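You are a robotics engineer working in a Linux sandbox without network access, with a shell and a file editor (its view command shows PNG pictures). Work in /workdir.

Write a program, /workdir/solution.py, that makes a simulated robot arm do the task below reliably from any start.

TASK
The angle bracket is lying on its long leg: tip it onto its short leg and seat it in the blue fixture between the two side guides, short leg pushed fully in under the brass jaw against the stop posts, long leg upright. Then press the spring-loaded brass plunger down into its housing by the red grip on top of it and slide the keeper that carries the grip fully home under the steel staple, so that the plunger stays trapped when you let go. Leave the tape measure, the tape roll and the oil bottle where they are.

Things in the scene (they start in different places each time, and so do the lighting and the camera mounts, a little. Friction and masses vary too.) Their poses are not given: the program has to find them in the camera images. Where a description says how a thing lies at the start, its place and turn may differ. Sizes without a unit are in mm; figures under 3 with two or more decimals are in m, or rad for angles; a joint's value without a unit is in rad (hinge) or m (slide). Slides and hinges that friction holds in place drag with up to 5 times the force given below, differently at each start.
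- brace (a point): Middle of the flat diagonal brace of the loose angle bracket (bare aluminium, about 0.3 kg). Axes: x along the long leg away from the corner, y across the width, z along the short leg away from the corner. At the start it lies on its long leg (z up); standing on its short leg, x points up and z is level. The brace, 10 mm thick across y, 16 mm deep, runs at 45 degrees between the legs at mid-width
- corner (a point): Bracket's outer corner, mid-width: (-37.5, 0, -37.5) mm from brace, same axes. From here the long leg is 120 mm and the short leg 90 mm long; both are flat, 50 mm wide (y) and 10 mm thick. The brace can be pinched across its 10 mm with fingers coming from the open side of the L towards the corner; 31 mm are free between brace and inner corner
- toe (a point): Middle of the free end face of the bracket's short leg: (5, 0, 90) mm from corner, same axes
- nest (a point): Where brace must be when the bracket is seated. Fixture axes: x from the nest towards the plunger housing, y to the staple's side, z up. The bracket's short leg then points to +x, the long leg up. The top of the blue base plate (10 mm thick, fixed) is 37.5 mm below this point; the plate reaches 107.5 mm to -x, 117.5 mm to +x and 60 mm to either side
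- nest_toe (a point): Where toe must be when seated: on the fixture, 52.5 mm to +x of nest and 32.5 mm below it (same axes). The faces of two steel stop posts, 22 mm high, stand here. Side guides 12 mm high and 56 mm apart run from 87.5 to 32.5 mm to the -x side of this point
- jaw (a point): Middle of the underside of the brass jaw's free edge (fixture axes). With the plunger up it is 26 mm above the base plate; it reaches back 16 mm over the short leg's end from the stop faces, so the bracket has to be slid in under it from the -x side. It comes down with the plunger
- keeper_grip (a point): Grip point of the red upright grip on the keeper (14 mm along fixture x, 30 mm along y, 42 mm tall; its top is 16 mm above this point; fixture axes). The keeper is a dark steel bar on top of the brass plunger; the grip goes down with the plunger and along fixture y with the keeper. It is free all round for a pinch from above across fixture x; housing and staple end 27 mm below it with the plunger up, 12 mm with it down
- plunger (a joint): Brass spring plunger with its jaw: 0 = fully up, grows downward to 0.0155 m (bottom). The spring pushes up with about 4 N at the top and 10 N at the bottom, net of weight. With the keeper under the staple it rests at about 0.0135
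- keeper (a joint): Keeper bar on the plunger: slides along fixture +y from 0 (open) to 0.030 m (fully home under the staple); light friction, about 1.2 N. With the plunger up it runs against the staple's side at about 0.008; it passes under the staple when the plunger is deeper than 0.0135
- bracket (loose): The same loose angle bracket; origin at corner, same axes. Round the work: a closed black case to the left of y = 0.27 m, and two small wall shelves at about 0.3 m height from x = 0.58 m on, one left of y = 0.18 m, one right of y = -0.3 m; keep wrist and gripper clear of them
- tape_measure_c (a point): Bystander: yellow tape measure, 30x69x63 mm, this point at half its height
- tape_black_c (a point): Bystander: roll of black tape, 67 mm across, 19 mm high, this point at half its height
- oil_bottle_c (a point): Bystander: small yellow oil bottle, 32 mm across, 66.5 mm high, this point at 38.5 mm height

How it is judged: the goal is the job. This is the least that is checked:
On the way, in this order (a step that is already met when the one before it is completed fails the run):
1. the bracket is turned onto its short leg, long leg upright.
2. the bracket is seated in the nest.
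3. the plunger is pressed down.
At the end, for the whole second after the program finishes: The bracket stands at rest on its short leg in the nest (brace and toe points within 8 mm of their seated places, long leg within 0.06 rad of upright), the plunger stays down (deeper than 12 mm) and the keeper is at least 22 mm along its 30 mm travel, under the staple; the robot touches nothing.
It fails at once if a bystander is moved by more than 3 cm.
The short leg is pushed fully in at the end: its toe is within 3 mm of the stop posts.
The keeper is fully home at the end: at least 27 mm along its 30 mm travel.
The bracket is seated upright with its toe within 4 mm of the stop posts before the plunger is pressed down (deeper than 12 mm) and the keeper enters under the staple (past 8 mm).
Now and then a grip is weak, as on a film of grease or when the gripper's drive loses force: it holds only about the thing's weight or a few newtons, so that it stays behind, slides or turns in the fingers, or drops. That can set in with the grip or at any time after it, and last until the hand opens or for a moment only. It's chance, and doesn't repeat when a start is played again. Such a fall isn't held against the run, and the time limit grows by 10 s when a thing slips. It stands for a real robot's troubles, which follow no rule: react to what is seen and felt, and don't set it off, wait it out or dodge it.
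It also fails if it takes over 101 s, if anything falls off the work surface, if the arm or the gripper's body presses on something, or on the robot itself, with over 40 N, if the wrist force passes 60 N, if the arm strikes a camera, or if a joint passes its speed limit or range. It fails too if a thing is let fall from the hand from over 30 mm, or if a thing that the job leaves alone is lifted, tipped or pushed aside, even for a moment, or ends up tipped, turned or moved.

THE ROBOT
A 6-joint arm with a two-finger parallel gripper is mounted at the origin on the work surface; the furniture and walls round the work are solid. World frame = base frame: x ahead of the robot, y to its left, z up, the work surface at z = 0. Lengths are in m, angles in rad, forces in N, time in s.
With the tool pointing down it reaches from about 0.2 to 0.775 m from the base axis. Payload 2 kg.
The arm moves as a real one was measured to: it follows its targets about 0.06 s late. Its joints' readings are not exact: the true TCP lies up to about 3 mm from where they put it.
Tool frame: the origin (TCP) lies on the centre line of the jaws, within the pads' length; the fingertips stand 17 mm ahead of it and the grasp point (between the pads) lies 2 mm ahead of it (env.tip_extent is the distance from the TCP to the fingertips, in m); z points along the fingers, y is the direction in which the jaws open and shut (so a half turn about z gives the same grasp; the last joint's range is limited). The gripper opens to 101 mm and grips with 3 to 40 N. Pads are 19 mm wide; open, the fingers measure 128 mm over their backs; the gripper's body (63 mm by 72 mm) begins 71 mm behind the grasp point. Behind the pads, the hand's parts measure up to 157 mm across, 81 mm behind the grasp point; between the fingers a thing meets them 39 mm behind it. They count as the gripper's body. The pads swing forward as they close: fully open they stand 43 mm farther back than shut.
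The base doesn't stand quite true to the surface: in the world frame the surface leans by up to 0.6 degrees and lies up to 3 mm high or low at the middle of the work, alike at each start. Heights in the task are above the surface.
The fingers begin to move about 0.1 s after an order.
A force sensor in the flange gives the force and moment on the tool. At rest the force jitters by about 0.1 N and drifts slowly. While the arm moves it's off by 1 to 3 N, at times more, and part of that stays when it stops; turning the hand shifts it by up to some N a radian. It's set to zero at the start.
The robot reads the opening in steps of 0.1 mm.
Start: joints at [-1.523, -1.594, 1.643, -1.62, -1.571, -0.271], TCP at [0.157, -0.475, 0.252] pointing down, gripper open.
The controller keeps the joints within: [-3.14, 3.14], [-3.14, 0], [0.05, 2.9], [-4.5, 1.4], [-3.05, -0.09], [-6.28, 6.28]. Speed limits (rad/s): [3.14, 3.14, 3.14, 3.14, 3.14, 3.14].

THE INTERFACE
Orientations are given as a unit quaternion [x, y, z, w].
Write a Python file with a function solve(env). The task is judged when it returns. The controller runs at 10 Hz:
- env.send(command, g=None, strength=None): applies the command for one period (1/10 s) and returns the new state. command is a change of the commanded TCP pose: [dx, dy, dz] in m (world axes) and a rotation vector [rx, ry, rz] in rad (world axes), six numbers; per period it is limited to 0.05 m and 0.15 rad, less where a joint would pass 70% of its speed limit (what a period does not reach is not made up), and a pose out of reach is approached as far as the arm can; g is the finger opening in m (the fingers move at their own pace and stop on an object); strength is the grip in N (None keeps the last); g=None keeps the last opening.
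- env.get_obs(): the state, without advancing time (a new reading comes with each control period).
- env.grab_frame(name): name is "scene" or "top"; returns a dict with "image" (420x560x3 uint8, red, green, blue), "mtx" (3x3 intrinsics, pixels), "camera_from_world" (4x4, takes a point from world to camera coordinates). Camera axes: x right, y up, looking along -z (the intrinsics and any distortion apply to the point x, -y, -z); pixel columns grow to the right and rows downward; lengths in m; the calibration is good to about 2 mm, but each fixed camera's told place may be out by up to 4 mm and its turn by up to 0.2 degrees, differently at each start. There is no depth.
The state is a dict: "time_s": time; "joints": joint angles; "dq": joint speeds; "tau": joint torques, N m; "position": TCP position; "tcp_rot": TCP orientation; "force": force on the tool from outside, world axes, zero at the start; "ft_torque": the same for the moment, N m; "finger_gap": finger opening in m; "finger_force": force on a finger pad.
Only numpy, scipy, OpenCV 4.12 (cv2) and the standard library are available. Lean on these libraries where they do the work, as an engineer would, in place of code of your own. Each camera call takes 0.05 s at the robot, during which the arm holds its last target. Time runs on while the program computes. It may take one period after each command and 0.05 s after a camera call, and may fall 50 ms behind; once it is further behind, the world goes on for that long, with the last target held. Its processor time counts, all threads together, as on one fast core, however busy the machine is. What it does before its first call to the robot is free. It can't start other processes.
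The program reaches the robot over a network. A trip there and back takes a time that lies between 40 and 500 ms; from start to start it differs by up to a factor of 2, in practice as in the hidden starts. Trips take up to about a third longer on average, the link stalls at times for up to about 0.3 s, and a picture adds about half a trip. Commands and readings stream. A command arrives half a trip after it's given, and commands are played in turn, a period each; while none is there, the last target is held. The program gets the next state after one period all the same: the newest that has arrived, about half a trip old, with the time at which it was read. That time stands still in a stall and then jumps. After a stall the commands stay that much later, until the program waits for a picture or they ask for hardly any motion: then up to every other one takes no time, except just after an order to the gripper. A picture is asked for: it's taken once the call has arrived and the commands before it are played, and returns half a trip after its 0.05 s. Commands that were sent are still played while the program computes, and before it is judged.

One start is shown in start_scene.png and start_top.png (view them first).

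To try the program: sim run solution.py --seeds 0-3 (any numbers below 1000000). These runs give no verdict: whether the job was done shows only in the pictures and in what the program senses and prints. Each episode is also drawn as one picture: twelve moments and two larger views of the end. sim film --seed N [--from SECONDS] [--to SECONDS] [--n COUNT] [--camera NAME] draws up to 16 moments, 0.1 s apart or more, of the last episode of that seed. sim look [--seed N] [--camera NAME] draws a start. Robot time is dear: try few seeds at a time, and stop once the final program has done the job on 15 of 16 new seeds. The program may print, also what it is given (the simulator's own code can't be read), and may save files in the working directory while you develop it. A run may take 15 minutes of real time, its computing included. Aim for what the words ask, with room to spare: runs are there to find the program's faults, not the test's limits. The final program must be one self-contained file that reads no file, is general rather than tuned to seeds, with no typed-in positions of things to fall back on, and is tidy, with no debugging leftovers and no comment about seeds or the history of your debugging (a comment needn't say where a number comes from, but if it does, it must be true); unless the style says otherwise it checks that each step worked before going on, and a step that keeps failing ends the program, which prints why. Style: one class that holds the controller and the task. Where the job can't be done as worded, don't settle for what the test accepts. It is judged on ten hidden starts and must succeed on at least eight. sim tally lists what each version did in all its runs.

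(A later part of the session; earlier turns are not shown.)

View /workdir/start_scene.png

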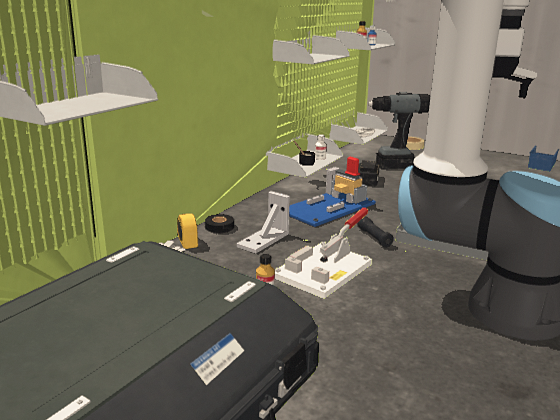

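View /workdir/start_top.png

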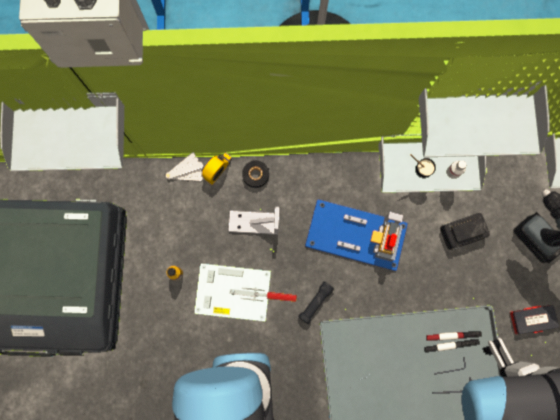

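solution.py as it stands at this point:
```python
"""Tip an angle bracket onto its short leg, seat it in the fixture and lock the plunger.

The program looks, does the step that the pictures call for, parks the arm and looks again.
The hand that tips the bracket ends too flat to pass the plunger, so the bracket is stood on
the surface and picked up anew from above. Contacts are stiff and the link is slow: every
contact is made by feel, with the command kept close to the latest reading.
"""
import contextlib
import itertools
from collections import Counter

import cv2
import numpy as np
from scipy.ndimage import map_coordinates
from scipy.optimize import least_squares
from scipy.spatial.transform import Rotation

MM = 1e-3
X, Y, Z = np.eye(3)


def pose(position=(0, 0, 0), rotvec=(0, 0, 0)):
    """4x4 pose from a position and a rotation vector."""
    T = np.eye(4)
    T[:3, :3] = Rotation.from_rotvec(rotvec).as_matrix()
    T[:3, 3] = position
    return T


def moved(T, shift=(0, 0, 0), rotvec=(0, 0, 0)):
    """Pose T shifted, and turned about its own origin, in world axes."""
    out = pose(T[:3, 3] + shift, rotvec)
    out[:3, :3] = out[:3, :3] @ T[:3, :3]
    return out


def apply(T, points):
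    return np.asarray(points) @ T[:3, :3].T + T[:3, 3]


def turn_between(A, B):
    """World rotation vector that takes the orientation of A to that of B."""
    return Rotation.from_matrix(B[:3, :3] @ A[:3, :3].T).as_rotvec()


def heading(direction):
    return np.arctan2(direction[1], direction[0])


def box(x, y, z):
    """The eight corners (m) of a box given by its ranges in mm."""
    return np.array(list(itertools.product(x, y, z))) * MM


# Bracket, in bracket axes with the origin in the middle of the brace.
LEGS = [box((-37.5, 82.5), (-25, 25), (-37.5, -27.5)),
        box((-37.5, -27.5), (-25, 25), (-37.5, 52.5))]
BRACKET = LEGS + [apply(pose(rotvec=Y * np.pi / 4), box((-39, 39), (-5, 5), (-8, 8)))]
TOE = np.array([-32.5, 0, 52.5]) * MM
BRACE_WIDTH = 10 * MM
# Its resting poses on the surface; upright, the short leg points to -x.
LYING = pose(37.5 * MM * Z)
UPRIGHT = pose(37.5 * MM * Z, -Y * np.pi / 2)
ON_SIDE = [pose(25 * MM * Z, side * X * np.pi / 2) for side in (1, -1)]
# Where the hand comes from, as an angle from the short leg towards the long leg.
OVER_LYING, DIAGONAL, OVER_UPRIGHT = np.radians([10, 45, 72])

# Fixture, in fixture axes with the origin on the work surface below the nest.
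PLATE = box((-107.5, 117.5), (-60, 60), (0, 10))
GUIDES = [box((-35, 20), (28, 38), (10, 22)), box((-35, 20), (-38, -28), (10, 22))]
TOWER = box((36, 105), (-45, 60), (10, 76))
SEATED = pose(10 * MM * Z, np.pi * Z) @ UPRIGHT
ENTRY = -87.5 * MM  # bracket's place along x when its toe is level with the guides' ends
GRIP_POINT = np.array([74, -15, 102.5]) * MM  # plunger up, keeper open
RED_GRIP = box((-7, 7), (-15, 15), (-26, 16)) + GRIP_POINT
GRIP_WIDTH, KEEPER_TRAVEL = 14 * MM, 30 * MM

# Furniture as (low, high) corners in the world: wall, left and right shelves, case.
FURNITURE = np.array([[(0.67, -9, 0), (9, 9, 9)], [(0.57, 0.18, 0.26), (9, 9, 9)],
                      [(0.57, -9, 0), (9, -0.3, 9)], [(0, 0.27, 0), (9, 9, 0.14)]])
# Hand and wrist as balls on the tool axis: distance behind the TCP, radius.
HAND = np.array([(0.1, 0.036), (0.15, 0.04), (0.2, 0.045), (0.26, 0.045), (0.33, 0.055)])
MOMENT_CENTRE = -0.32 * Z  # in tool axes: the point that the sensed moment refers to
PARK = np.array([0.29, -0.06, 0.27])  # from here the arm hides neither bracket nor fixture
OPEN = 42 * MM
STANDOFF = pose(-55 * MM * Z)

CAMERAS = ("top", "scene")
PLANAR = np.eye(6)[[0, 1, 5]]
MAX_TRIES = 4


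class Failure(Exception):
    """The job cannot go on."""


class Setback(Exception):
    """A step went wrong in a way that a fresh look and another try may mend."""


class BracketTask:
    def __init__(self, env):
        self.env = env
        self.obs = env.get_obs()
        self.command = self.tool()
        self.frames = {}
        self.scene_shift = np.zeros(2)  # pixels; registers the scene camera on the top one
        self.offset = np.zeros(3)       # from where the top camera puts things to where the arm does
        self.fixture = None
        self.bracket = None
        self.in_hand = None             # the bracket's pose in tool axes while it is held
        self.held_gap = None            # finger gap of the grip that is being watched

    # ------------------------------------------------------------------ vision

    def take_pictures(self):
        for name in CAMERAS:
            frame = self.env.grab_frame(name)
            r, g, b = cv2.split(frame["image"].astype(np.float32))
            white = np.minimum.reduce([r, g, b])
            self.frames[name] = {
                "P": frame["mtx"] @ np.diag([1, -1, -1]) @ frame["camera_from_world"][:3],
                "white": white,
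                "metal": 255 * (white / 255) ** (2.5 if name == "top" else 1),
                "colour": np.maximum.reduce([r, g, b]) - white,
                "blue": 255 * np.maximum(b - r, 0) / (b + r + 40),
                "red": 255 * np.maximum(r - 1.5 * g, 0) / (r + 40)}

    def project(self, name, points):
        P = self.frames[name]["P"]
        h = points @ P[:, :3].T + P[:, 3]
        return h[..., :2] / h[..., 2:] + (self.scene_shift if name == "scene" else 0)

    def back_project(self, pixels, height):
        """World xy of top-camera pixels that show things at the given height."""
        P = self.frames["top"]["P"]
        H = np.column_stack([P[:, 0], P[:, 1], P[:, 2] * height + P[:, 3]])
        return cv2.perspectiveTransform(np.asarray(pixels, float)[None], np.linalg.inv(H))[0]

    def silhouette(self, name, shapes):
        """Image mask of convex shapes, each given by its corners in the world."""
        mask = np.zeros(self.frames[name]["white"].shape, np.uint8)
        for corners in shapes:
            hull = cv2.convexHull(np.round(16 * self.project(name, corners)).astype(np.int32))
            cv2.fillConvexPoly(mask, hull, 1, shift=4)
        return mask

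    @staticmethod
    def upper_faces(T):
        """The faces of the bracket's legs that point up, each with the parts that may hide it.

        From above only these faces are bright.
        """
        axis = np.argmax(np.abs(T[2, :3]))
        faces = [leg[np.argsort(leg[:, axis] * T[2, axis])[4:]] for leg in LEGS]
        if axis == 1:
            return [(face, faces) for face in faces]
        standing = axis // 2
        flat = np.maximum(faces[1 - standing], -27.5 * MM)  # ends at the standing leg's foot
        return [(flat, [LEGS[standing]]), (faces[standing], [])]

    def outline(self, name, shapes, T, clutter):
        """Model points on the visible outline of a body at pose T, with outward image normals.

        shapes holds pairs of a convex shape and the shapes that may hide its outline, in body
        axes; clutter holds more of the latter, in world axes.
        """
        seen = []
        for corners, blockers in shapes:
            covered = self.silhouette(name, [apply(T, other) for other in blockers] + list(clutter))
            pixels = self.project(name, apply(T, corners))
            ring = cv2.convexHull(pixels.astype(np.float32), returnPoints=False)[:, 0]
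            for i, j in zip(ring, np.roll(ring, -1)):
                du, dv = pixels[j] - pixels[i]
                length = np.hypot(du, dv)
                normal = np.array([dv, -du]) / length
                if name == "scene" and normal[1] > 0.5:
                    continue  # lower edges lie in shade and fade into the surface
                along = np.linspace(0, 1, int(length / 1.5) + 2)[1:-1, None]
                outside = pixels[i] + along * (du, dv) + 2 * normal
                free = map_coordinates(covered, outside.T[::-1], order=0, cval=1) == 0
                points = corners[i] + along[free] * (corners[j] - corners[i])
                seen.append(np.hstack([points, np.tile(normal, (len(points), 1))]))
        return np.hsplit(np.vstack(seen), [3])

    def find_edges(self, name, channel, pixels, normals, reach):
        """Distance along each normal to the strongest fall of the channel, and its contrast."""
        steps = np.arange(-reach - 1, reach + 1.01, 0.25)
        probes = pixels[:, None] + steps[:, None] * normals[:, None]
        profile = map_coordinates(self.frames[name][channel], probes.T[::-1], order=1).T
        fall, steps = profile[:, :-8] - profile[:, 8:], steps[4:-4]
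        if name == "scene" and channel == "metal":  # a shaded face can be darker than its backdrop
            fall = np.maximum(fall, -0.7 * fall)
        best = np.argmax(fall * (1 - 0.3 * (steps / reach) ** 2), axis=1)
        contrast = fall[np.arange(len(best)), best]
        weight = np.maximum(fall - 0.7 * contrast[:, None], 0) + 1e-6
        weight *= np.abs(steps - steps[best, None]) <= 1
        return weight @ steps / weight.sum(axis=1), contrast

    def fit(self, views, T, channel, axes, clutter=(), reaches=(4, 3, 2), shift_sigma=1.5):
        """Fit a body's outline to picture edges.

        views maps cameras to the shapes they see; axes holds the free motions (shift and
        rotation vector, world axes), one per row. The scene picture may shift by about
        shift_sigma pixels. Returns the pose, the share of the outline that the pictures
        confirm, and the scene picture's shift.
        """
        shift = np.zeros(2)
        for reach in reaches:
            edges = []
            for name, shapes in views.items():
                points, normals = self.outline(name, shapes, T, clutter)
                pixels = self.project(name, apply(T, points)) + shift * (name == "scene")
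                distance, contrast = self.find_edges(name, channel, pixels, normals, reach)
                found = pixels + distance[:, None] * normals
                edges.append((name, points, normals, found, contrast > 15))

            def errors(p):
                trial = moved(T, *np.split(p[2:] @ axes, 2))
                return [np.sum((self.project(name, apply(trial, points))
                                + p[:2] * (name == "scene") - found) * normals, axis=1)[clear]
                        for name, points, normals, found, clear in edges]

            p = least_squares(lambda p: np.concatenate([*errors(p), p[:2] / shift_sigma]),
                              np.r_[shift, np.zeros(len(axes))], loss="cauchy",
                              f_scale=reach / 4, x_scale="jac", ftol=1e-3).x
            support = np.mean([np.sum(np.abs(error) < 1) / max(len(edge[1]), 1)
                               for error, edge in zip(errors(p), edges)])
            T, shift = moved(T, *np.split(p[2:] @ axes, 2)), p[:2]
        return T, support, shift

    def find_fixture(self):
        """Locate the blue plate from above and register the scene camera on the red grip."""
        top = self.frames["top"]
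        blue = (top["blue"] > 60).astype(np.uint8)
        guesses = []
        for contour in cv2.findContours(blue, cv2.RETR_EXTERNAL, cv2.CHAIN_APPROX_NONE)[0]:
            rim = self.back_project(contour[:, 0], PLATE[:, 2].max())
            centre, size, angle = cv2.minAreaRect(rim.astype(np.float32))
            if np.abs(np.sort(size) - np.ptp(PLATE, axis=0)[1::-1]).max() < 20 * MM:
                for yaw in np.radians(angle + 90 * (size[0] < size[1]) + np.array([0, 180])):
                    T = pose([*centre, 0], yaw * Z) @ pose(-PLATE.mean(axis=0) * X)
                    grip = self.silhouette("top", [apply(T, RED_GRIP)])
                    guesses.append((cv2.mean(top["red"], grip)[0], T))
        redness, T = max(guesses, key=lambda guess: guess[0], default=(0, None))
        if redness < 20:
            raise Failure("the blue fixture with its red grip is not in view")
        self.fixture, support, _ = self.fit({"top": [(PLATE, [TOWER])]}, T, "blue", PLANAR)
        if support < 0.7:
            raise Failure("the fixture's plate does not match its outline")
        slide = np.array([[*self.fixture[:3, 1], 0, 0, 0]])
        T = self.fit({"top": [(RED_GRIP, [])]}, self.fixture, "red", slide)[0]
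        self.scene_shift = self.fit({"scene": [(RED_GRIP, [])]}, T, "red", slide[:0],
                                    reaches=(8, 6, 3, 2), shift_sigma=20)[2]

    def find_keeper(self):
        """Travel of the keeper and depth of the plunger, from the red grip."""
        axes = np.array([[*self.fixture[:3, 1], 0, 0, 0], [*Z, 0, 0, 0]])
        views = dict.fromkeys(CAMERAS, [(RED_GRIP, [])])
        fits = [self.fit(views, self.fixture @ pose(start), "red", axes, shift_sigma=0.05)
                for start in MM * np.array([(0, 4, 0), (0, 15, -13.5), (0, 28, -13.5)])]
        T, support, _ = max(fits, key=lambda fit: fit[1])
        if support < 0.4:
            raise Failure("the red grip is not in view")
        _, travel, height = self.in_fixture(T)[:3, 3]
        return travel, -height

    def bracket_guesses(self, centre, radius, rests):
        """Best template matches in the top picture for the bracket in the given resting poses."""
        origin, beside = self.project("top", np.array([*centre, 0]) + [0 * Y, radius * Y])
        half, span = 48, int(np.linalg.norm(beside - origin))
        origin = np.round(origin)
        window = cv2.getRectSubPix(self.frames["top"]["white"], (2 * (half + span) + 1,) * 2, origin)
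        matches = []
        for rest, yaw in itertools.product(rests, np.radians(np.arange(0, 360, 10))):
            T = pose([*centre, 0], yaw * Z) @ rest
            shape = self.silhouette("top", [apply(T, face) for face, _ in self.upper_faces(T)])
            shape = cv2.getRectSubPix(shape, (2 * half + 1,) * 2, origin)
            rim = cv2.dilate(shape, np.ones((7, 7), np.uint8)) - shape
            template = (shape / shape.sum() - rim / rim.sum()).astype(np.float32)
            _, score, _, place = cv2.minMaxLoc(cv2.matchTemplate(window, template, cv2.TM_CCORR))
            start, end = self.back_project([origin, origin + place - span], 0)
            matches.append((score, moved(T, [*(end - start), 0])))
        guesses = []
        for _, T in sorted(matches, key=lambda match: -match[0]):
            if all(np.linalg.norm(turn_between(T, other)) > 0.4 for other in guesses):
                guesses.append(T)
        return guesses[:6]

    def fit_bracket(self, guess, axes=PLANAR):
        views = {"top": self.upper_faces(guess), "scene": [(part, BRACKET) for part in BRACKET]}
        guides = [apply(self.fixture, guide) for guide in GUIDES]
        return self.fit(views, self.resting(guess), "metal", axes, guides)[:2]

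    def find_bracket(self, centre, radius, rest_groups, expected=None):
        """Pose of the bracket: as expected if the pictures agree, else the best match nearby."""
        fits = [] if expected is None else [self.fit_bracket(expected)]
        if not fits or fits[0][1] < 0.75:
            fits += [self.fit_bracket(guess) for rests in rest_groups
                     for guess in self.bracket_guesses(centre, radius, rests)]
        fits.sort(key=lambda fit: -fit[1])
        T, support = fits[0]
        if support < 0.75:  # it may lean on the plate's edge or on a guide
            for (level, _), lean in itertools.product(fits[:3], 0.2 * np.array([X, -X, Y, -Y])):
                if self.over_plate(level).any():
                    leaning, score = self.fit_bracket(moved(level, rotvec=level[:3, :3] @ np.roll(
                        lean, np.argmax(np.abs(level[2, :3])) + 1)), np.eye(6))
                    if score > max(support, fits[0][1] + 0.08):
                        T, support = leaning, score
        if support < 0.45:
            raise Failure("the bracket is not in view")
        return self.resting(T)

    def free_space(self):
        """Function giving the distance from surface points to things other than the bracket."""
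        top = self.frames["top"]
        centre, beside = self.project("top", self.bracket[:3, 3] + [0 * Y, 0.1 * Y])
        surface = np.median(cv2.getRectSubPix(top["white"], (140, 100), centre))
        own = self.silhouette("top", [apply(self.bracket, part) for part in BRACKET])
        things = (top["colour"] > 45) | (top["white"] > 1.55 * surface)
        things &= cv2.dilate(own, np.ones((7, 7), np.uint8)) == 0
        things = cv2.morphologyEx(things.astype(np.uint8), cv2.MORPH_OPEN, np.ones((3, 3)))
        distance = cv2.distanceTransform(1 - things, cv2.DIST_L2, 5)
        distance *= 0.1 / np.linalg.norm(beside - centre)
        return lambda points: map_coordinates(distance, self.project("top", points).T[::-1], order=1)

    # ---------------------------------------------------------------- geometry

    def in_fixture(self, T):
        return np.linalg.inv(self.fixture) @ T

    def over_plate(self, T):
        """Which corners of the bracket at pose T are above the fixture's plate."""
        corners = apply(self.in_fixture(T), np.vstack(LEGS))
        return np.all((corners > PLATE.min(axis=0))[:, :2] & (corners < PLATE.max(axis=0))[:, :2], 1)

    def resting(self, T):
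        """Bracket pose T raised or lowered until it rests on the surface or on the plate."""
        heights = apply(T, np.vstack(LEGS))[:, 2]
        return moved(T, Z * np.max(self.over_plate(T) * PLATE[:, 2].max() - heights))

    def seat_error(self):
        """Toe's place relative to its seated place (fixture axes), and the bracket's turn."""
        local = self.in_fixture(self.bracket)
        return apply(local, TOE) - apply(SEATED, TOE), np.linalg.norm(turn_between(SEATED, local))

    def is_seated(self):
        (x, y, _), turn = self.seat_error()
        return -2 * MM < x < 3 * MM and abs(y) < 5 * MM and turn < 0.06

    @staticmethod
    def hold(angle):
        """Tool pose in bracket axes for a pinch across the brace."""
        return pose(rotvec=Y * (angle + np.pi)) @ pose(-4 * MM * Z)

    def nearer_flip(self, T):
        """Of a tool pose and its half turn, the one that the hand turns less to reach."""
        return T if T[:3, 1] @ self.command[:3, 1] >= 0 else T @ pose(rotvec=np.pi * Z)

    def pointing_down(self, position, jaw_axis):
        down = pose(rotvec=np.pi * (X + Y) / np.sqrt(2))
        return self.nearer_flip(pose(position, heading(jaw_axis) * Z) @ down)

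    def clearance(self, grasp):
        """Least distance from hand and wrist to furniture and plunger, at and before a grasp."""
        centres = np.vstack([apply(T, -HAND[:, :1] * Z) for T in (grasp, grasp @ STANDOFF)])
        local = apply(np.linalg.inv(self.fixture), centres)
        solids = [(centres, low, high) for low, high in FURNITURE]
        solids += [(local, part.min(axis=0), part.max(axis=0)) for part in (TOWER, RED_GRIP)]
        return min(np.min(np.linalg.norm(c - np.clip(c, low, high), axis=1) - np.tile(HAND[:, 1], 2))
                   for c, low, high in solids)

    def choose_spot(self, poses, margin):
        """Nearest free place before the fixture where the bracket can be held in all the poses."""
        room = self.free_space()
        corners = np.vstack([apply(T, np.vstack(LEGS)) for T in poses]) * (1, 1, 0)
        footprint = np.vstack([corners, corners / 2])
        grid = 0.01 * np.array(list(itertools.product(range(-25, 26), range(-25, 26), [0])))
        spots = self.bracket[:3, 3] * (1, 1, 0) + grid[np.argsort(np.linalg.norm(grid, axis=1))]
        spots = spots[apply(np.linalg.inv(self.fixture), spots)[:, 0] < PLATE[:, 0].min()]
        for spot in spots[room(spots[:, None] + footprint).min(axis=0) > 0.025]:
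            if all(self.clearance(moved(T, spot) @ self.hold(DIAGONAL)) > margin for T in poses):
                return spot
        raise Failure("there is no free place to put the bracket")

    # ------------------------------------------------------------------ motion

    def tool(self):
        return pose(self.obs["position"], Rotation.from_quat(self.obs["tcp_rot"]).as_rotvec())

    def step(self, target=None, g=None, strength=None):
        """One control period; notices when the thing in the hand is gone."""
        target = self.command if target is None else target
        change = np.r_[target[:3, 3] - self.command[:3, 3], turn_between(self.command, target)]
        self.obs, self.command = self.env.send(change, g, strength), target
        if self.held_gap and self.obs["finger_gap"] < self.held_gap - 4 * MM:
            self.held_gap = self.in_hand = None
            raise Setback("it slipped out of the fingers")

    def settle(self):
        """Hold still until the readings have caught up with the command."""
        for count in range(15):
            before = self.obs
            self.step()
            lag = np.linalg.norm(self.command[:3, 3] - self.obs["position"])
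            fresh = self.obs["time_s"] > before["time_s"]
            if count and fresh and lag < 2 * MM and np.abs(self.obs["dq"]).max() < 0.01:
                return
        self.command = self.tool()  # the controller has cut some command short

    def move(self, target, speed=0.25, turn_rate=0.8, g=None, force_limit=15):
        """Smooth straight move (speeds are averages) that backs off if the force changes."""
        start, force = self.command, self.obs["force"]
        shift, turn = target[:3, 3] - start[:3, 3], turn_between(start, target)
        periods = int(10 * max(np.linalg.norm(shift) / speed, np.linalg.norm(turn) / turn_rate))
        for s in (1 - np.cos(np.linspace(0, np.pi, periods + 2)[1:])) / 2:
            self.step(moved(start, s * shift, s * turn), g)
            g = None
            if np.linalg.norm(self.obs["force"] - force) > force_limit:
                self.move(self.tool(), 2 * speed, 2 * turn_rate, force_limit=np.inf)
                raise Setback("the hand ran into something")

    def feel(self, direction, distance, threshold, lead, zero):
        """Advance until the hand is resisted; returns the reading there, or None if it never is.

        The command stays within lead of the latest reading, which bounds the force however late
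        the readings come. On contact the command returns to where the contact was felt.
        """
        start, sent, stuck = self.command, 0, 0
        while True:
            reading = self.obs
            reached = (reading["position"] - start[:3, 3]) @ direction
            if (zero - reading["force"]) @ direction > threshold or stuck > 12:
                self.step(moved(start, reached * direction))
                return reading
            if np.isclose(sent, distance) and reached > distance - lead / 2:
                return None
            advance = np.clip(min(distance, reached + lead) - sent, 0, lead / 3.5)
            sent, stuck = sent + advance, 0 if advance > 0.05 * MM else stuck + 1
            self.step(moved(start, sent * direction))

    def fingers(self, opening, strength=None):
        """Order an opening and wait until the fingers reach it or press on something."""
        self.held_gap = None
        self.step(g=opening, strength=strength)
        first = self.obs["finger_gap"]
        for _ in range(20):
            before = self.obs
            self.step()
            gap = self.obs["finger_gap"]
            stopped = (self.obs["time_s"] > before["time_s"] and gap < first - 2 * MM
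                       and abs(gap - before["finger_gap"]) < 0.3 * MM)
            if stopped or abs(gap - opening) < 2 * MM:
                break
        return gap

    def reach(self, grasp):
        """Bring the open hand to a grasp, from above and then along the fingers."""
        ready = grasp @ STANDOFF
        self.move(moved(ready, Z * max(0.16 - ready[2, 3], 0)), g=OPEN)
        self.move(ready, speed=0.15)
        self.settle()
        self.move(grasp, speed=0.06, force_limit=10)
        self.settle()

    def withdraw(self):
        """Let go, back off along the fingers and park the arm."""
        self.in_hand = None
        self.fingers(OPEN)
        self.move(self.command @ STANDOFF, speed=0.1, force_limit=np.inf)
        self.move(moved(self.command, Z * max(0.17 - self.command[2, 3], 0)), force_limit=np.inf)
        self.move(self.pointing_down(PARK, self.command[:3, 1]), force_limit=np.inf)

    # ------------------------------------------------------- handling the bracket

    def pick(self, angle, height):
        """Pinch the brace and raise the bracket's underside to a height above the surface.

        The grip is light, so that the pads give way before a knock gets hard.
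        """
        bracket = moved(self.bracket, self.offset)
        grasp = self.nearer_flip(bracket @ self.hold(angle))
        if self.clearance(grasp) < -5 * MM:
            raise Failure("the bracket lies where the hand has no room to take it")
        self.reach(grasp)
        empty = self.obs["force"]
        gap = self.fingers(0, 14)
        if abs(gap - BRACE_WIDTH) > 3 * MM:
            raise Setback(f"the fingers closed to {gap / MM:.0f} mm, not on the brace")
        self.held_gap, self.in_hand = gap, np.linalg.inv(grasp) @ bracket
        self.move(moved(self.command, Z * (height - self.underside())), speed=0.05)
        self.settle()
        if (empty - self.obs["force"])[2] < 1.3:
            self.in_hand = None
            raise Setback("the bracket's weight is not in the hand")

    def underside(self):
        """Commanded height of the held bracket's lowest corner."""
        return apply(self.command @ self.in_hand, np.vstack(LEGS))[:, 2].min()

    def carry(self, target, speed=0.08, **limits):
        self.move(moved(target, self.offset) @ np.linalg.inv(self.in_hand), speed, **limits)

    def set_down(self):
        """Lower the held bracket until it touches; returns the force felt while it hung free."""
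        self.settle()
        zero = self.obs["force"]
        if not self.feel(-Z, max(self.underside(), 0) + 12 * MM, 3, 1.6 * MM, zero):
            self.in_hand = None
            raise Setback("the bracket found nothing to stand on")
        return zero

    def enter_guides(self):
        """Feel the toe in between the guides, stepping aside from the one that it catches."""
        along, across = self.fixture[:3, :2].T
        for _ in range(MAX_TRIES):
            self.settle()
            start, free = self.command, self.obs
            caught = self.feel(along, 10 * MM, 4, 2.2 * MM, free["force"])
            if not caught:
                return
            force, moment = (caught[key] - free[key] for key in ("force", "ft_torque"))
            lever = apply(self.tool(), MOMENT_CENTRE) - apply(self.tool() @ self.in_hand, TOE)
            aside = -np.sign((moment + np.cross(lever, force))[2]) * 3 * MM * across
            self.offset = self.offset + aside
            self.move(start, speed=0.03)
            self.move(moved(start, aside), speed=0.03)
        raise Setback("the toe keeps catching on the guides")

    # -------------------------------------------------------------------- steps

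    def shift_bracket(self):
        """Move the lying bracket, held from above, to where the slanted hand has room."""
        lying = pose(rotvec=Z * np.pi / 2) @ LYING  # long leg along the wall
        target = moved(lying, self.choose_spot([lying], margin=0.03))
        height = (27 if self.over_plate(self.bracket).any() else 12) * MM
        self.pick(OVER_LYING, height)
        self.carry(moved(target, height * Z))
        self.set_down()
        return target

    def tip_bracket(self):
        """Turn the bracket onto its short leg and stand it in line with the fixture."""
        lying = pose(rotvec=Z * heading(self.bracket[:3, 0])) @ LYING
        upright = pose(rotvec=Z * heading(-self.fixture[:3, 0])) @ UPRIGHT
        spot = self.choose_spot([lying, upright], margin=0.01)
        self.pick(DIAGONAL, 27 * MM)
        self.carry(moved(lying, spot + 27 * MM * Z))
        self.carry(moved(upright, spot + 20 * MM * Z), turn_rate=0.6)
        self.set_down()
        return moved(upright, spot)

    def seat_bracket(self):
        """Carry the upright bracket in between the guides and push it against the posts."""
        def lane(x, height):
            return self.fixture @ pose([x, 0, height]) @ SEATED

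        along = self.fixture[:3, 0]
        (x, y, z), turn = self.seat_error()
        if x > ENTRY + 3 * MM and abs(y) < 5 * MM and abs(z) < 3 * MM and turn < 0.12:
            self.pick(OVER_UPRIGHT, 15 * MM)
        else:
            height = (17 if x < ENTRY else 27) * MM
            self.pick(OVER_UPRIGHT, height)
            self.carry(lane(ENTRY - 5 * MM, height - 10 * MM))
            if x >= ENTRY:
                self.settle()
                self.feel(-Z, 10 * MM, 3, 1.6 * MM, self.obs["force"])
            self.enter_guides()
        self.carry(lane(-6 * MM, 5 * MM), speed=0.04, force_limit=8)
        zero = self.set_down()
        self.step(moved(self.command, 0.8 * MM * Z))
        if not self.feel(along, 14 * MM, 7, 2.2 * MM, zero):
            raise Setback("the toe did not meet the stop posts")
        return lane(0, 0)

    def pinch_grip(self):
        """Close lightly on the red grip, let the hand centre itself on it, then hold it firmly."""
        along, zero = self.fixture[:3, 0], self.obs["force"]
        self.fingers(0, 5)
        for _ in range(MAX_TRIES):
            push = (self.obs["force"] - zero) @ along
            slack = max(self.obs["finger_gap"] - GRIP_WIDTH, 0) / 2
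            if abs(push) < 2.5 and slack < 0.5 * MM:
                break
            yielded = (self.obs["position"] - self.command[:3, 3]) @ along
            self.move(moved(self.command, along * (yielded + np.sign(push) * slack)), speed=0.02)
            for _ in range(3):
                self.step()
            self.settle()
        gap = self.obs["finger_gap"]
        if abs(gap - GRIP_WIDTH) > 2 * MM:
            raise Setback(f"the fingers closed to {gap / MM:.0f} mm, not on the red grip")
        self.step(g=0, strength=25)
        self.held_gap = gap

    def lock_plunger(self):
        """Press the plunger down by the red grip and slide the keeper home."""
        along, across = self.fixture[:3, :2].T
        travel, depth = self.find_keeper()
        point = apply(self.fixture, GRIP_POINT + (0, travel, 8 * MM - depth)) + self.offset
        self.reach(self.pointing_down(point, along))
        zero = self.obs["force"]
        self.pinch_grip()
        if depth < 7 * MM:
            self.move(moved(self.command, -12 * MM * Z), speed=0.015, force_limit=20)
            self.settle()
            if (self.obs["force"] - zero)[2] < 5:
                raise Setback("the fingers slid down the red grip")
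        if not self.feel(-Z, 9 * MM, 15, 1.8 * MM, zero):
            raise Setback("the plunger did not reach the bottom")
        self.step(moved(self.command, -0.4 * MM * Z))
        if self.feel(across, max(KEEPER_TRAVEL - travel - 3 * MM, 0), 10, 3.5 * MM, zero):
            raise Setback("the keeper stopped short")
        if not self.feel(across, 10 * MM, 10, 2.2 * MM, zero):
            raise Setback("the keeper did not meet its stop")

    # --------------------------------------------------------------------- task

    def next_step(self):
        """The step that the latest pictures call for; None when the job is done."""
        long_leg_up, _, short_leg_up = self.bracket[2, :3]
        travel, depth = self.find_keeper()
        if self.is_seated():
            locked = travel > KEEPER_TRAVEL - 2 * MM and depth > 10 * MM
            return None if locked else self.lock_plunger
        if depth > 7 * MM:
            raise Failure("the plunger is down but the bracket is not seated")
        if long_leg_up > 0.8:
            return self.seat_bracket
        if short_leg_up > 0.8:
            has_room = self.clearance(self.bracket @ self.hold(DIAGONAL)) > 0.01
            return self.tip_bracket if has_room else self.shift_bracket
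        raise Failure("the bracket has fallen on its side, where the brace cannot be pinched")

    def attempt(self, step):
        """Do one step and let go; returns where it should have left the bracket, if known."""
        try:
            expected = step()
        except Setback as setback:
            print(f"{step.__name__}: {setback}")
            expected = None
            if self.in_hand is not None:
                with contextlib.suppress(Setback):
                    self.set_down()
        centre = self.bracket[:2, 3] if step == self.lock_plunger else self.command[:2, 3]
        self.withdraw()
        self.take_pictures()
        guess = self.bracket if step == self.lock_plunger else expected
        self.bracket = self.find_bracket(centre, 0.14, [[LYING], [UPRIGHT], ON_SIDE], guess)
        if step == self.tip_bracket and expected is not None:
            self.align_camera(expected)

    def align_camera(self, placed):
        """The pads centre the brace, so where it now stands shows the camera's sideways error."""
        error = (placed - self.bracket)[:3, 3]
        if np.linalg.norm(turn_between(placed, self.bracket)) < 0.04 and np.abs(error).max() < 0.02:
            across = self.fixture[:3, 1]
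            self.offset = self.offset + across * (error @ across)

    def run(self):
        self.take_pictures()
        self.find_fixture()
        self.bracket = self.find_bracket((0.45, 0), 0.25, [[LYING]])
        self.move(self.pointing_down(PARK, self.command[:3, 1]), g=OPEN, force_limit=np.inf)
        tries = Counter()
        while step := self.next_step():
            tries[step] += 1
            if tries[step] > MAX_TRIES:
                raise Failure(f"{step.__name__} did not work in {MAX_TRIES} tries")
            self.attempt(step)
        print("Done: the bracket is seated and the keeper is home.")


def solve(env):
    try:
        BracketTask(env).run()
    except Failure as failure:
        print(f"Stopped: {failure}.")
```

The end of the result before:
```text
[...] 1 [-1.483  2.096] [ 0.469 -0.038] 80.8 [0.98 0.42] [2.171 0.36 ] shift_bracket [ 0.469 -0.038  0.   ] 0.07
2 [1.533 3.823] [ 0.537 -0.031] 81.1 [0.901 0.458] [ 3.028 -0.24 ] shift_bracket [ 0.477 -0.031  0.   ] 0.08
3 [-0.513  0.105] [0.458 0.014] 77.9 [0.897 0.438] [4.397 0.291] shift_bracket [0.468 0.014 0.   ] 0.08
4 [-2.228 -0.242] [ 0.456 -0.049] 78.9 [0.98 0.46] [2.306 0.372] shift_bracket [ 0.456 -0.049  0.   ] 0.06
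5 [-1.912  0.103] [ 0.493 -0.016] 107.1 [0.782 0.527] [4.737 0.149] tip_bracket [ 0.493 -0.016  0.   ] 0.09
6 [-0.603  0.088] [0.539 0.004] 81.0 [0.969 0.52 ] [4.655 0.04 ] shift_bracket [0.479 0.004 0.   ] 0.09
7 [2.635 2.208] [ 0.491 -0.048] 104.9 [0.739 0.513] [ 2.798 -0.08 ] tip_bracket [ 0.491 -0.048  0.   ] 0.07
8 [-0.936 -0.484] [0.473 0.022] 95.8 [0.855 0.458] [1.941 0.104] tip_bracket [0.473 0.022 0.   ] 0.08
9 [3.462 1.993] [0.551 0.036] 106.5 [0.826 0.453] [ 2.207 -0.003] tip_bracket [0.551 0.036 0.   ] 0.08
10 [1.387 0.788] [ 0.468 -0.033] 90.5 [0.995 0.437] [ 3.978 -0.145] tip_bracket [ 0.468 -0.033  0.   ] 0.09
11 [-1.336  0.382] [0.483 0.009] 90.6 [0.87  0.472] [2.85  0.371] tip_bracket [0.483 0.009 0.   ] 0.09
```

```bash
cd /workdir; python3 - <<'E'
s=open('solution.py').read()
def rep(a,b):
    global s
    assert s.count(a)==1,(a,s.count(a))
    s=s.replace(a,b)
a=s.index("    def find_bracket");b=s.index("    def free_space")
s=s[:a]+'''    def find_bracket(self, centre, radius, rest_groups, expected=()):
        """Best-fitting pose of the bracket among the expected ones and those found near centre."""
        guesses = [guess for rests in rest_groups
                   for guess in self.bracket_guesses(centre, radius, rests)]
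        fits = sorted(map(self.fit_bracket, [*expected, *guesses]), key=lambda fit: -fit[1])
        T, support = fits[0]
        if support < 0.75:  # it may lean on the plate's edge or on a guide
            for level, _ in fits[:3]:
                if not self.over_plate(level).any():
                    continue
                level_axes = [axis for axis in level[:3, :3].T if abs(axis[2]) < 0.5]
                for axis, lean in itertools.product(level_axes, (-0.2, 0.2)):
                    leaning, score = self.fit_bracket(moved(level, rotvec=lean * axis), np.eye(6))
                    if score > max(support, fits[0][1] + 0.08):
                        T, support = leaning, score
        if support < 0.45:
            raise Failure("the bracket is not in view")
        return self.resting(T)

'''+s[b:]
rep("-2 * MM < x < 3 * MM","abs(x) < 2.5 * MM")
rep("def is_seated","def looks_seated")
a=s.index("    def next_step");b=s.index("    def align_camera")
s=s[:a]+'''    def next_step(self):
        """The step to do now, or None; seat and lock count only if both felt and seen."""
        long_leg_up, _, short_leg_up = self.bracket[2, :3]
        travel, depth = self.find_keeper()
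        if self.went_well.get(self.seat_bracket) and self.looks_seated():
            looks_locked = travel > KEEPER_TRAVEL - 3 * MM and depth > 10 * MM
            done = self.went_well.get(self.lock_plunger) and looks_locked
            return None if done else self.lock_plunger
        if depth > 7 * MM:
            raise Failure("the plunger is down but the bracket is not seated")
        if long_leg_up > 0.8:
            return self.seat_bracket
        if short_leg_up > 0.8:
            has_room = self.clearance(self.bracket @ self.hold(DIAGONAL)) > 0.01
            return self.tip_bracket if has_room else self.shift_bracket
        raise Failure("the bracket has fallen on its side, where the brace cannot be pinched")

    def attempt(self, step):
        """Do one step, let go, and look where the bracket has ended up."""
        try:
            expected, self.went_well[step] = step(), True
        except Setback as setback:
            print(f"{step.__name__}: {setback}")
            expected, self.went_well[step] = self.bracket, False
            if self.in_hand is not None:
                with contextlib.suppress(Setback):
                    self.set_down()
        centre = self.command[:2, 3]
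        self.withdraw()
        self.take_pictures()
        self.bracket = self.find_bracket(centre, 0.14, [[LYING], [UPRIGHT], ON_SIDE], [expected])
        if step == self.tip_bracket and self.went_well[step]:
            self.align_camera(expected)

'''+s[b:]
rep('''            raise Setback("the keeper did not meet its stop")
''','''            raise Setback("the keeper did not meet its stop")
        return self.bracket
''')
rep('''    # -------------------------------------------------------------------- steps
''','''    # ------------------------------- steps; each returns where it leaves the bracket
''')
rep('''being watched
''','''being watched
        self.went_well = {}             # for each step, whether its latest try felt right
''')
open('solution.py','w').write(s)
E
python3 mkdev.py; sim run dev.py --seeds 20-27 | grep -v "choose_spot\|drawn\|printed"
```

```text
seed 20: stopped at 5.92 s: the force at the wrist passed 60 N (5.92 s, 0.13 s of it while the program computed)
  peaks (forces smoothed over 0.04 s; joint_speed as a share of its limit): {'wrist_N': 62.69, 'joint_speed': 0.64}
      0.0 bracket [ 0.3625 -0.02    0.0375] up [0. 0. 1.] in fixture [-199.  -222.2   37.5] [0.48 0.44 0.38] 6 offset [0. 0. 0.]
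      2.8 keeper [ 2.8 -0.1]
    log /workdir/logs/11_1960.pk
seed 21: ran (53.19 s, 1.82 s of it while the program computed)
  peaks (forces smoothed over 0.04 s; joint_speed as a share of its limit): {'wrist_N': 28.85, 'joint_speed': 0.53}
      0.0 bracket [0.495  0.002  0.0375] up [0. 0. 1.] in fixture [-243.2  -99.3   37.5] [0.77 0.49 0.36] 6 offset [0. 0. 0.]
      2.4 keeper [ 2.8 -0.2]
      16.8 bracket [0.4963 0.0056 0.0375] up [1. 0. 0.] in fixture [-247.  -100.    37.5] [0.87 0.86 0.6 ] 19 offset [0. 0. 0.]
      16.8 keeper [ 2.7 -0.2]
      35.2 bracket [ 0.4608 -0.2588  0.0475] up [1. 0. 0.] in fixture [ 0.3  0.3 47.5] [0.78 0.78 0.75] 31 offset [ 0.6 -0.4  0. ]
      35.2 keeper [ 2.7 -0.2]
      35.2 keeper [ 2.7 -0.2]
      50.5 bracket [ 0.4608 -0.2588  0.0475] up [1. 0. 0.] in fixture [ 0.3  0.3 47.5] [0.74 0.74 0.72] 31 offset [ 0.6 -0.4  0. ]
      50.5 keeper [31.7 13.5]
    Done: the bracket is seated and the keeper is home.
    log /workdir/logs/12_1959.pk
seed 22: ran (83.28 s, 2.06 s of it while the program computed)
  peaks (forces smoothed over 0.04 s; joint_speed as a share of its limit): {'wrist_N': 31.29, 'joint_speed': 0.55}
      0.0 bracket [ 0.4927 -0.015   0.0375] up [0. 0. 1.] in fixture [-267.4  -15.3   37.5] [0.84 0.45 0.24] 6 offset [0. 0. 0.]
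      2.6 keeper [ 2.6 -0.1]
    tip_bracket: it slipped out of the fingers
      13.3 bracket [ 0.4883 -0.037   0.0375] up [0. 0. 1.] in fixture [-245.   -15.6   37.5] [0.94 0.78 0.76] 19 offset [0. 0. 0.]
      13.3 keeper [ 2.6 -0.1]
      26.1 bracket [ 0.477  -0.0371  0.0375] up [0. 0. 1.] in fixture [-242.8  -26.7   37.5] [0.91 0.91 0.74] 19 offset [0. 0. 0.]
      26.1 keeper [ 2.6 -0.1]
      43.9 bracket [ 0.4743 -0.0391  0.0375] up [1. 0. 0.] in fixture [-240.3  -29.1   37.5] [0.97 0.97 0.63] 19 offset [0. 0. 0.]
      43.9 keeper [ 2.6 -0.1]
      64.1 bracket [ 0.4594 -0.2801  0.0475] up [1. 0. 0.] in fixture [-0.6 -0.2 47.5] [0.77 0.76 0.64] 19 offset [ 2.3 -0.4  0. ]
      64.1 keeper [ 2.6 -0.1]
      64.1 keeper [ 2.6 -0.1]
      80.6 bracket [ 0.4594 -0.2803  0.0475] up [1. 0. 0.] in fixture [-0.4 -0.2 47.5] [0.8  0.8  0.54] 19 offset [ 2.3 -0.4  0. ]
      80.6 keeper [31.3 13.2]
    Done: the bracket is seated and the keeper is home.
    log /workdir/logs/16_1957.pk
seed 23: ran (64.01 s, 1.27 s of it while the program computed)
  peaks (forces smoothed over 0.04 s; joint_speed as a share of its limit): {'wrist_N': 32.47, 'joint_speed': 0.49}
      0.0 bracket [ 0.4976 -0.0699  0.0375] up [0. 0. 1.] in fixture [-190.8  -57.5   37.5] [0.87 0.52 0.38] 6 offset [0. 0. 0.]
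      2.6 keeper [ 5.4 -0.1]
      19.5 bracket [ 0.4964 -0.0718  0.0375] up [1. 0. 0.] in fixture [-188.5  -57.9   37.5] [1.   1.   0.45] 19 offset [0. 0. 0.]
      19.5 keeper [ 5.6 -0.1]
      44.8 bracket [ 0.4719 -0.2675  0.0475] up [1. 0. 0.] in fixture [-0.1  0.3 47.5] [0.83 0.83 0.58] 19 offset [ 0.3 -0.1  0. ]
      44.8 keeper [ 5.6 -0.1]
      44.8 keeper [ 5.6 -0.1]
      61.3 bracket [ 0.4718 -0.2675  0.0475] up [1. 0. 0.] in fixture [-0.1  0.2 47.5] [0.8  0.62 0.58] 19 offset [ 0.3 -0.1  0. ]
      61.3 keeper [30.6 13.1]
    Done: the bracket is seated and the keeper is home.
    log /workdir/logs/13_1958.pk
seed 24: ran (67.01 s, 2.18 s of it while the program computed)
  peaks (forces smoothed over 0.04 s; joint_speed as a share of its limit): {'wrist_N': 31.79, 'joint_speed': 0.61}
      0.0 bracket [0.4702 0.0086 0.0375] up [0. 0. 1.] in fixture [-243.   -59.1   37.5] [0.89 0.49 0.27] 6 offset [0. 0. 0.]
      2.6 keeper [ 2.4 -0. ]
      17.2 bracket [0.4639 0.0137 0.0375] up [1. 0. 0.] in fixture [-245.2  -66.9   37.5] [0.9  0.9  0.82] 19 offset [0. 0. 0.]
      17.2 keeper [ 2.4 -0. ]
    seat_bracket: the bracket's weight is not in the hand
      26.0 bracket [0.465  0.0134 0.0375] up [1. 0. 0.] in fixture [-245.3  -65.7   37.5] [0.91 0.91 0.77] 19 offset [ 7.2 -3.1  0. ]
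      26.0 keeper [ 2.4 -0. ]
      46.5 bracket [ 0.4295 -0.2381  0.0475] up [1. 0. 0.] in fixture [-0.2  0.5 47.5] [0.71 0.71 0.7 ] 31 offset [ 7.2 -3.1  0. ]
      46.5 keeper [2.4 0. ]
      46.5 keeper [2.4 0. ]
      64.1 bracket [ 0.4295 -0.2381  0.0475] up [1. 0. 0.] in fixture [-0.2  0.5 47.5] [0.73 0.69 0.69] 31 offset [ 7.2 -3.1  0. ]
      64.1 keeper [31. 13.]
    Done: the bracket is seated and the keeper is home.
    log /workdir/logs/14_1989.pk
seed 25: ran (56.91 s, 1.44 s of it while the program computed)
  peaks (forces smoothed over 0.04 s; joint_speed as a share of its limit): {'wrist_N': 30.04, 'joint_speed': 0.5}
      0.0 bracket [ 0.443  -0.0356  0.0375] up [0. 0. 1.] in fixture [-248.2 -103.5   37.5] [1.   0.52 0.4 ] 6 offset [0. 0. 0.]
      2.6 keeper [2.5 0.2]
      18.3 bracket [ 0.4574 -0.0464  0.0375] up [1. 0. 0.] in fixture [-242.6  -86.5   37.5] [0.98 0.98 0.66] 19 offset [0. 0. 0.]
      18.3 keeper [3.8 0. ]
      37.9 bracket [ 0.4625 -0.3035  0.0475] up [1. 0. 0.] in fixture [-0.8  1.2 47.5] [0.76 0.62 0.53] 19 offset [ 4.8 -1.6  0. ]
      37.9 keeper [ 3.8 -0. ]
      37.9 keeper [ 3.8 -0. ]
      54.1 bracket [ 0.4622 -0.3035  0.0475] up [1. 0. 0.] in fixture [-0.7  1.  47.5] [0.74 0.74 0.62] 27 offset [ 4.8 -1.6  0. ]
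      54.1 keeper [31.2 13.2]
    Done: the bracket is seated and the keeper is home.
    log /workdir/logs/15_2056.pk
seed 26: ran (54.25 s, 1.26 s of it while the program computed)
  peaks (forces smoothed over 0.04 s; joint_speed as a share of its limit): {'wrist_N': 29.8, 'joint_speed': 0.47}
      0.0 bracket [ 0.5313 -0.0098  0.0375] up [0. 0. 1.] in fixture [-271.1  -90.4   37.5] [0.98 0.5  0.44] 6 offset [0. 0. 0.]
      2.4 keeper [5. 0.]
      16.6 bracket [ 0.5254 -0.0074  0.0375] up [1. 0. 0.] in fixture [-270.2  -96.7   37.5] [0.94 0.94 0.67] 19 offset [0. 0. 0.]
      16.6 keeper [5.  0.1]
      35.9 bracket [ 0.473  -0.2892  0.0475] up [1. 0. 0.] in fixture [-0.4 -0.2 47.5] [0.87 0.87 0.61] 19 offset [ 5.5 -3.2  0. ]
      35.9 keeper [5.  0.1]
      35.9 keeper [5.  0.1]
      51.8 bracket [ 0.473  -0.2891  0.0475] up [1. 0. 0.] in fixture [-0.4 -0.2 47.5] [0.83 0.83 0.61] 19 offset [ 5.5 -3.2  0. ]
      51.8 keeper [30.5 13.3]
    Done: the bracket is seated and the keeper is home.
    log /workdir/logs/17_2064.pk
seed 27: ran (55.77 s, 1.26 s of it while the program computed)
  peaks (forces smoothed over 0.04 s; joint_speed as a share of its limit): {'wrist_N': 28.37, 'joint_speed': 0.48}
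      0.0 bracket [0.5218 0.0127 0.0375] up [0. 0. 1.] in fixture [-267.4   24.1   37.5] [0.99 0.62 0.4 ] 6 offset [0. 0. 0.]
      2.5 keeper [4.  0.1]
      18.8 bracket [0.5221 0.0104 0.0375] up [1. 0. 0.] in fixture [-265.1   24.5   37.5] [0.84 0.84 0.62] 19 offset [0. 0. 0.]
      18.8 keeper [4.  0.1]
      37.4 bracket [ 0.4894 -0.2535  0.0475] up [1. 0. 0.] in fixture [-0.2  0.7 47.5] [0.79 0.78 0.61] 19 offset [-0.4  0.   0. ]
      37.4 keeper [4.  0.1]
      37.4 keeper [4.  0.1]
      53.3 bracket [ 0.4894 -0.2534  0.0475] up [1. 0. 0.] in fixture [-0.3  0.7 47.5] [0.77 0.77 0.59] 19 offset [-0.4  0.   0. ]
      53.3 keeper [31.7 13.3]
    Done: the bracket is seated and the keeper is home.
    log /workdir/logs/18_2067.pk
8 run
```

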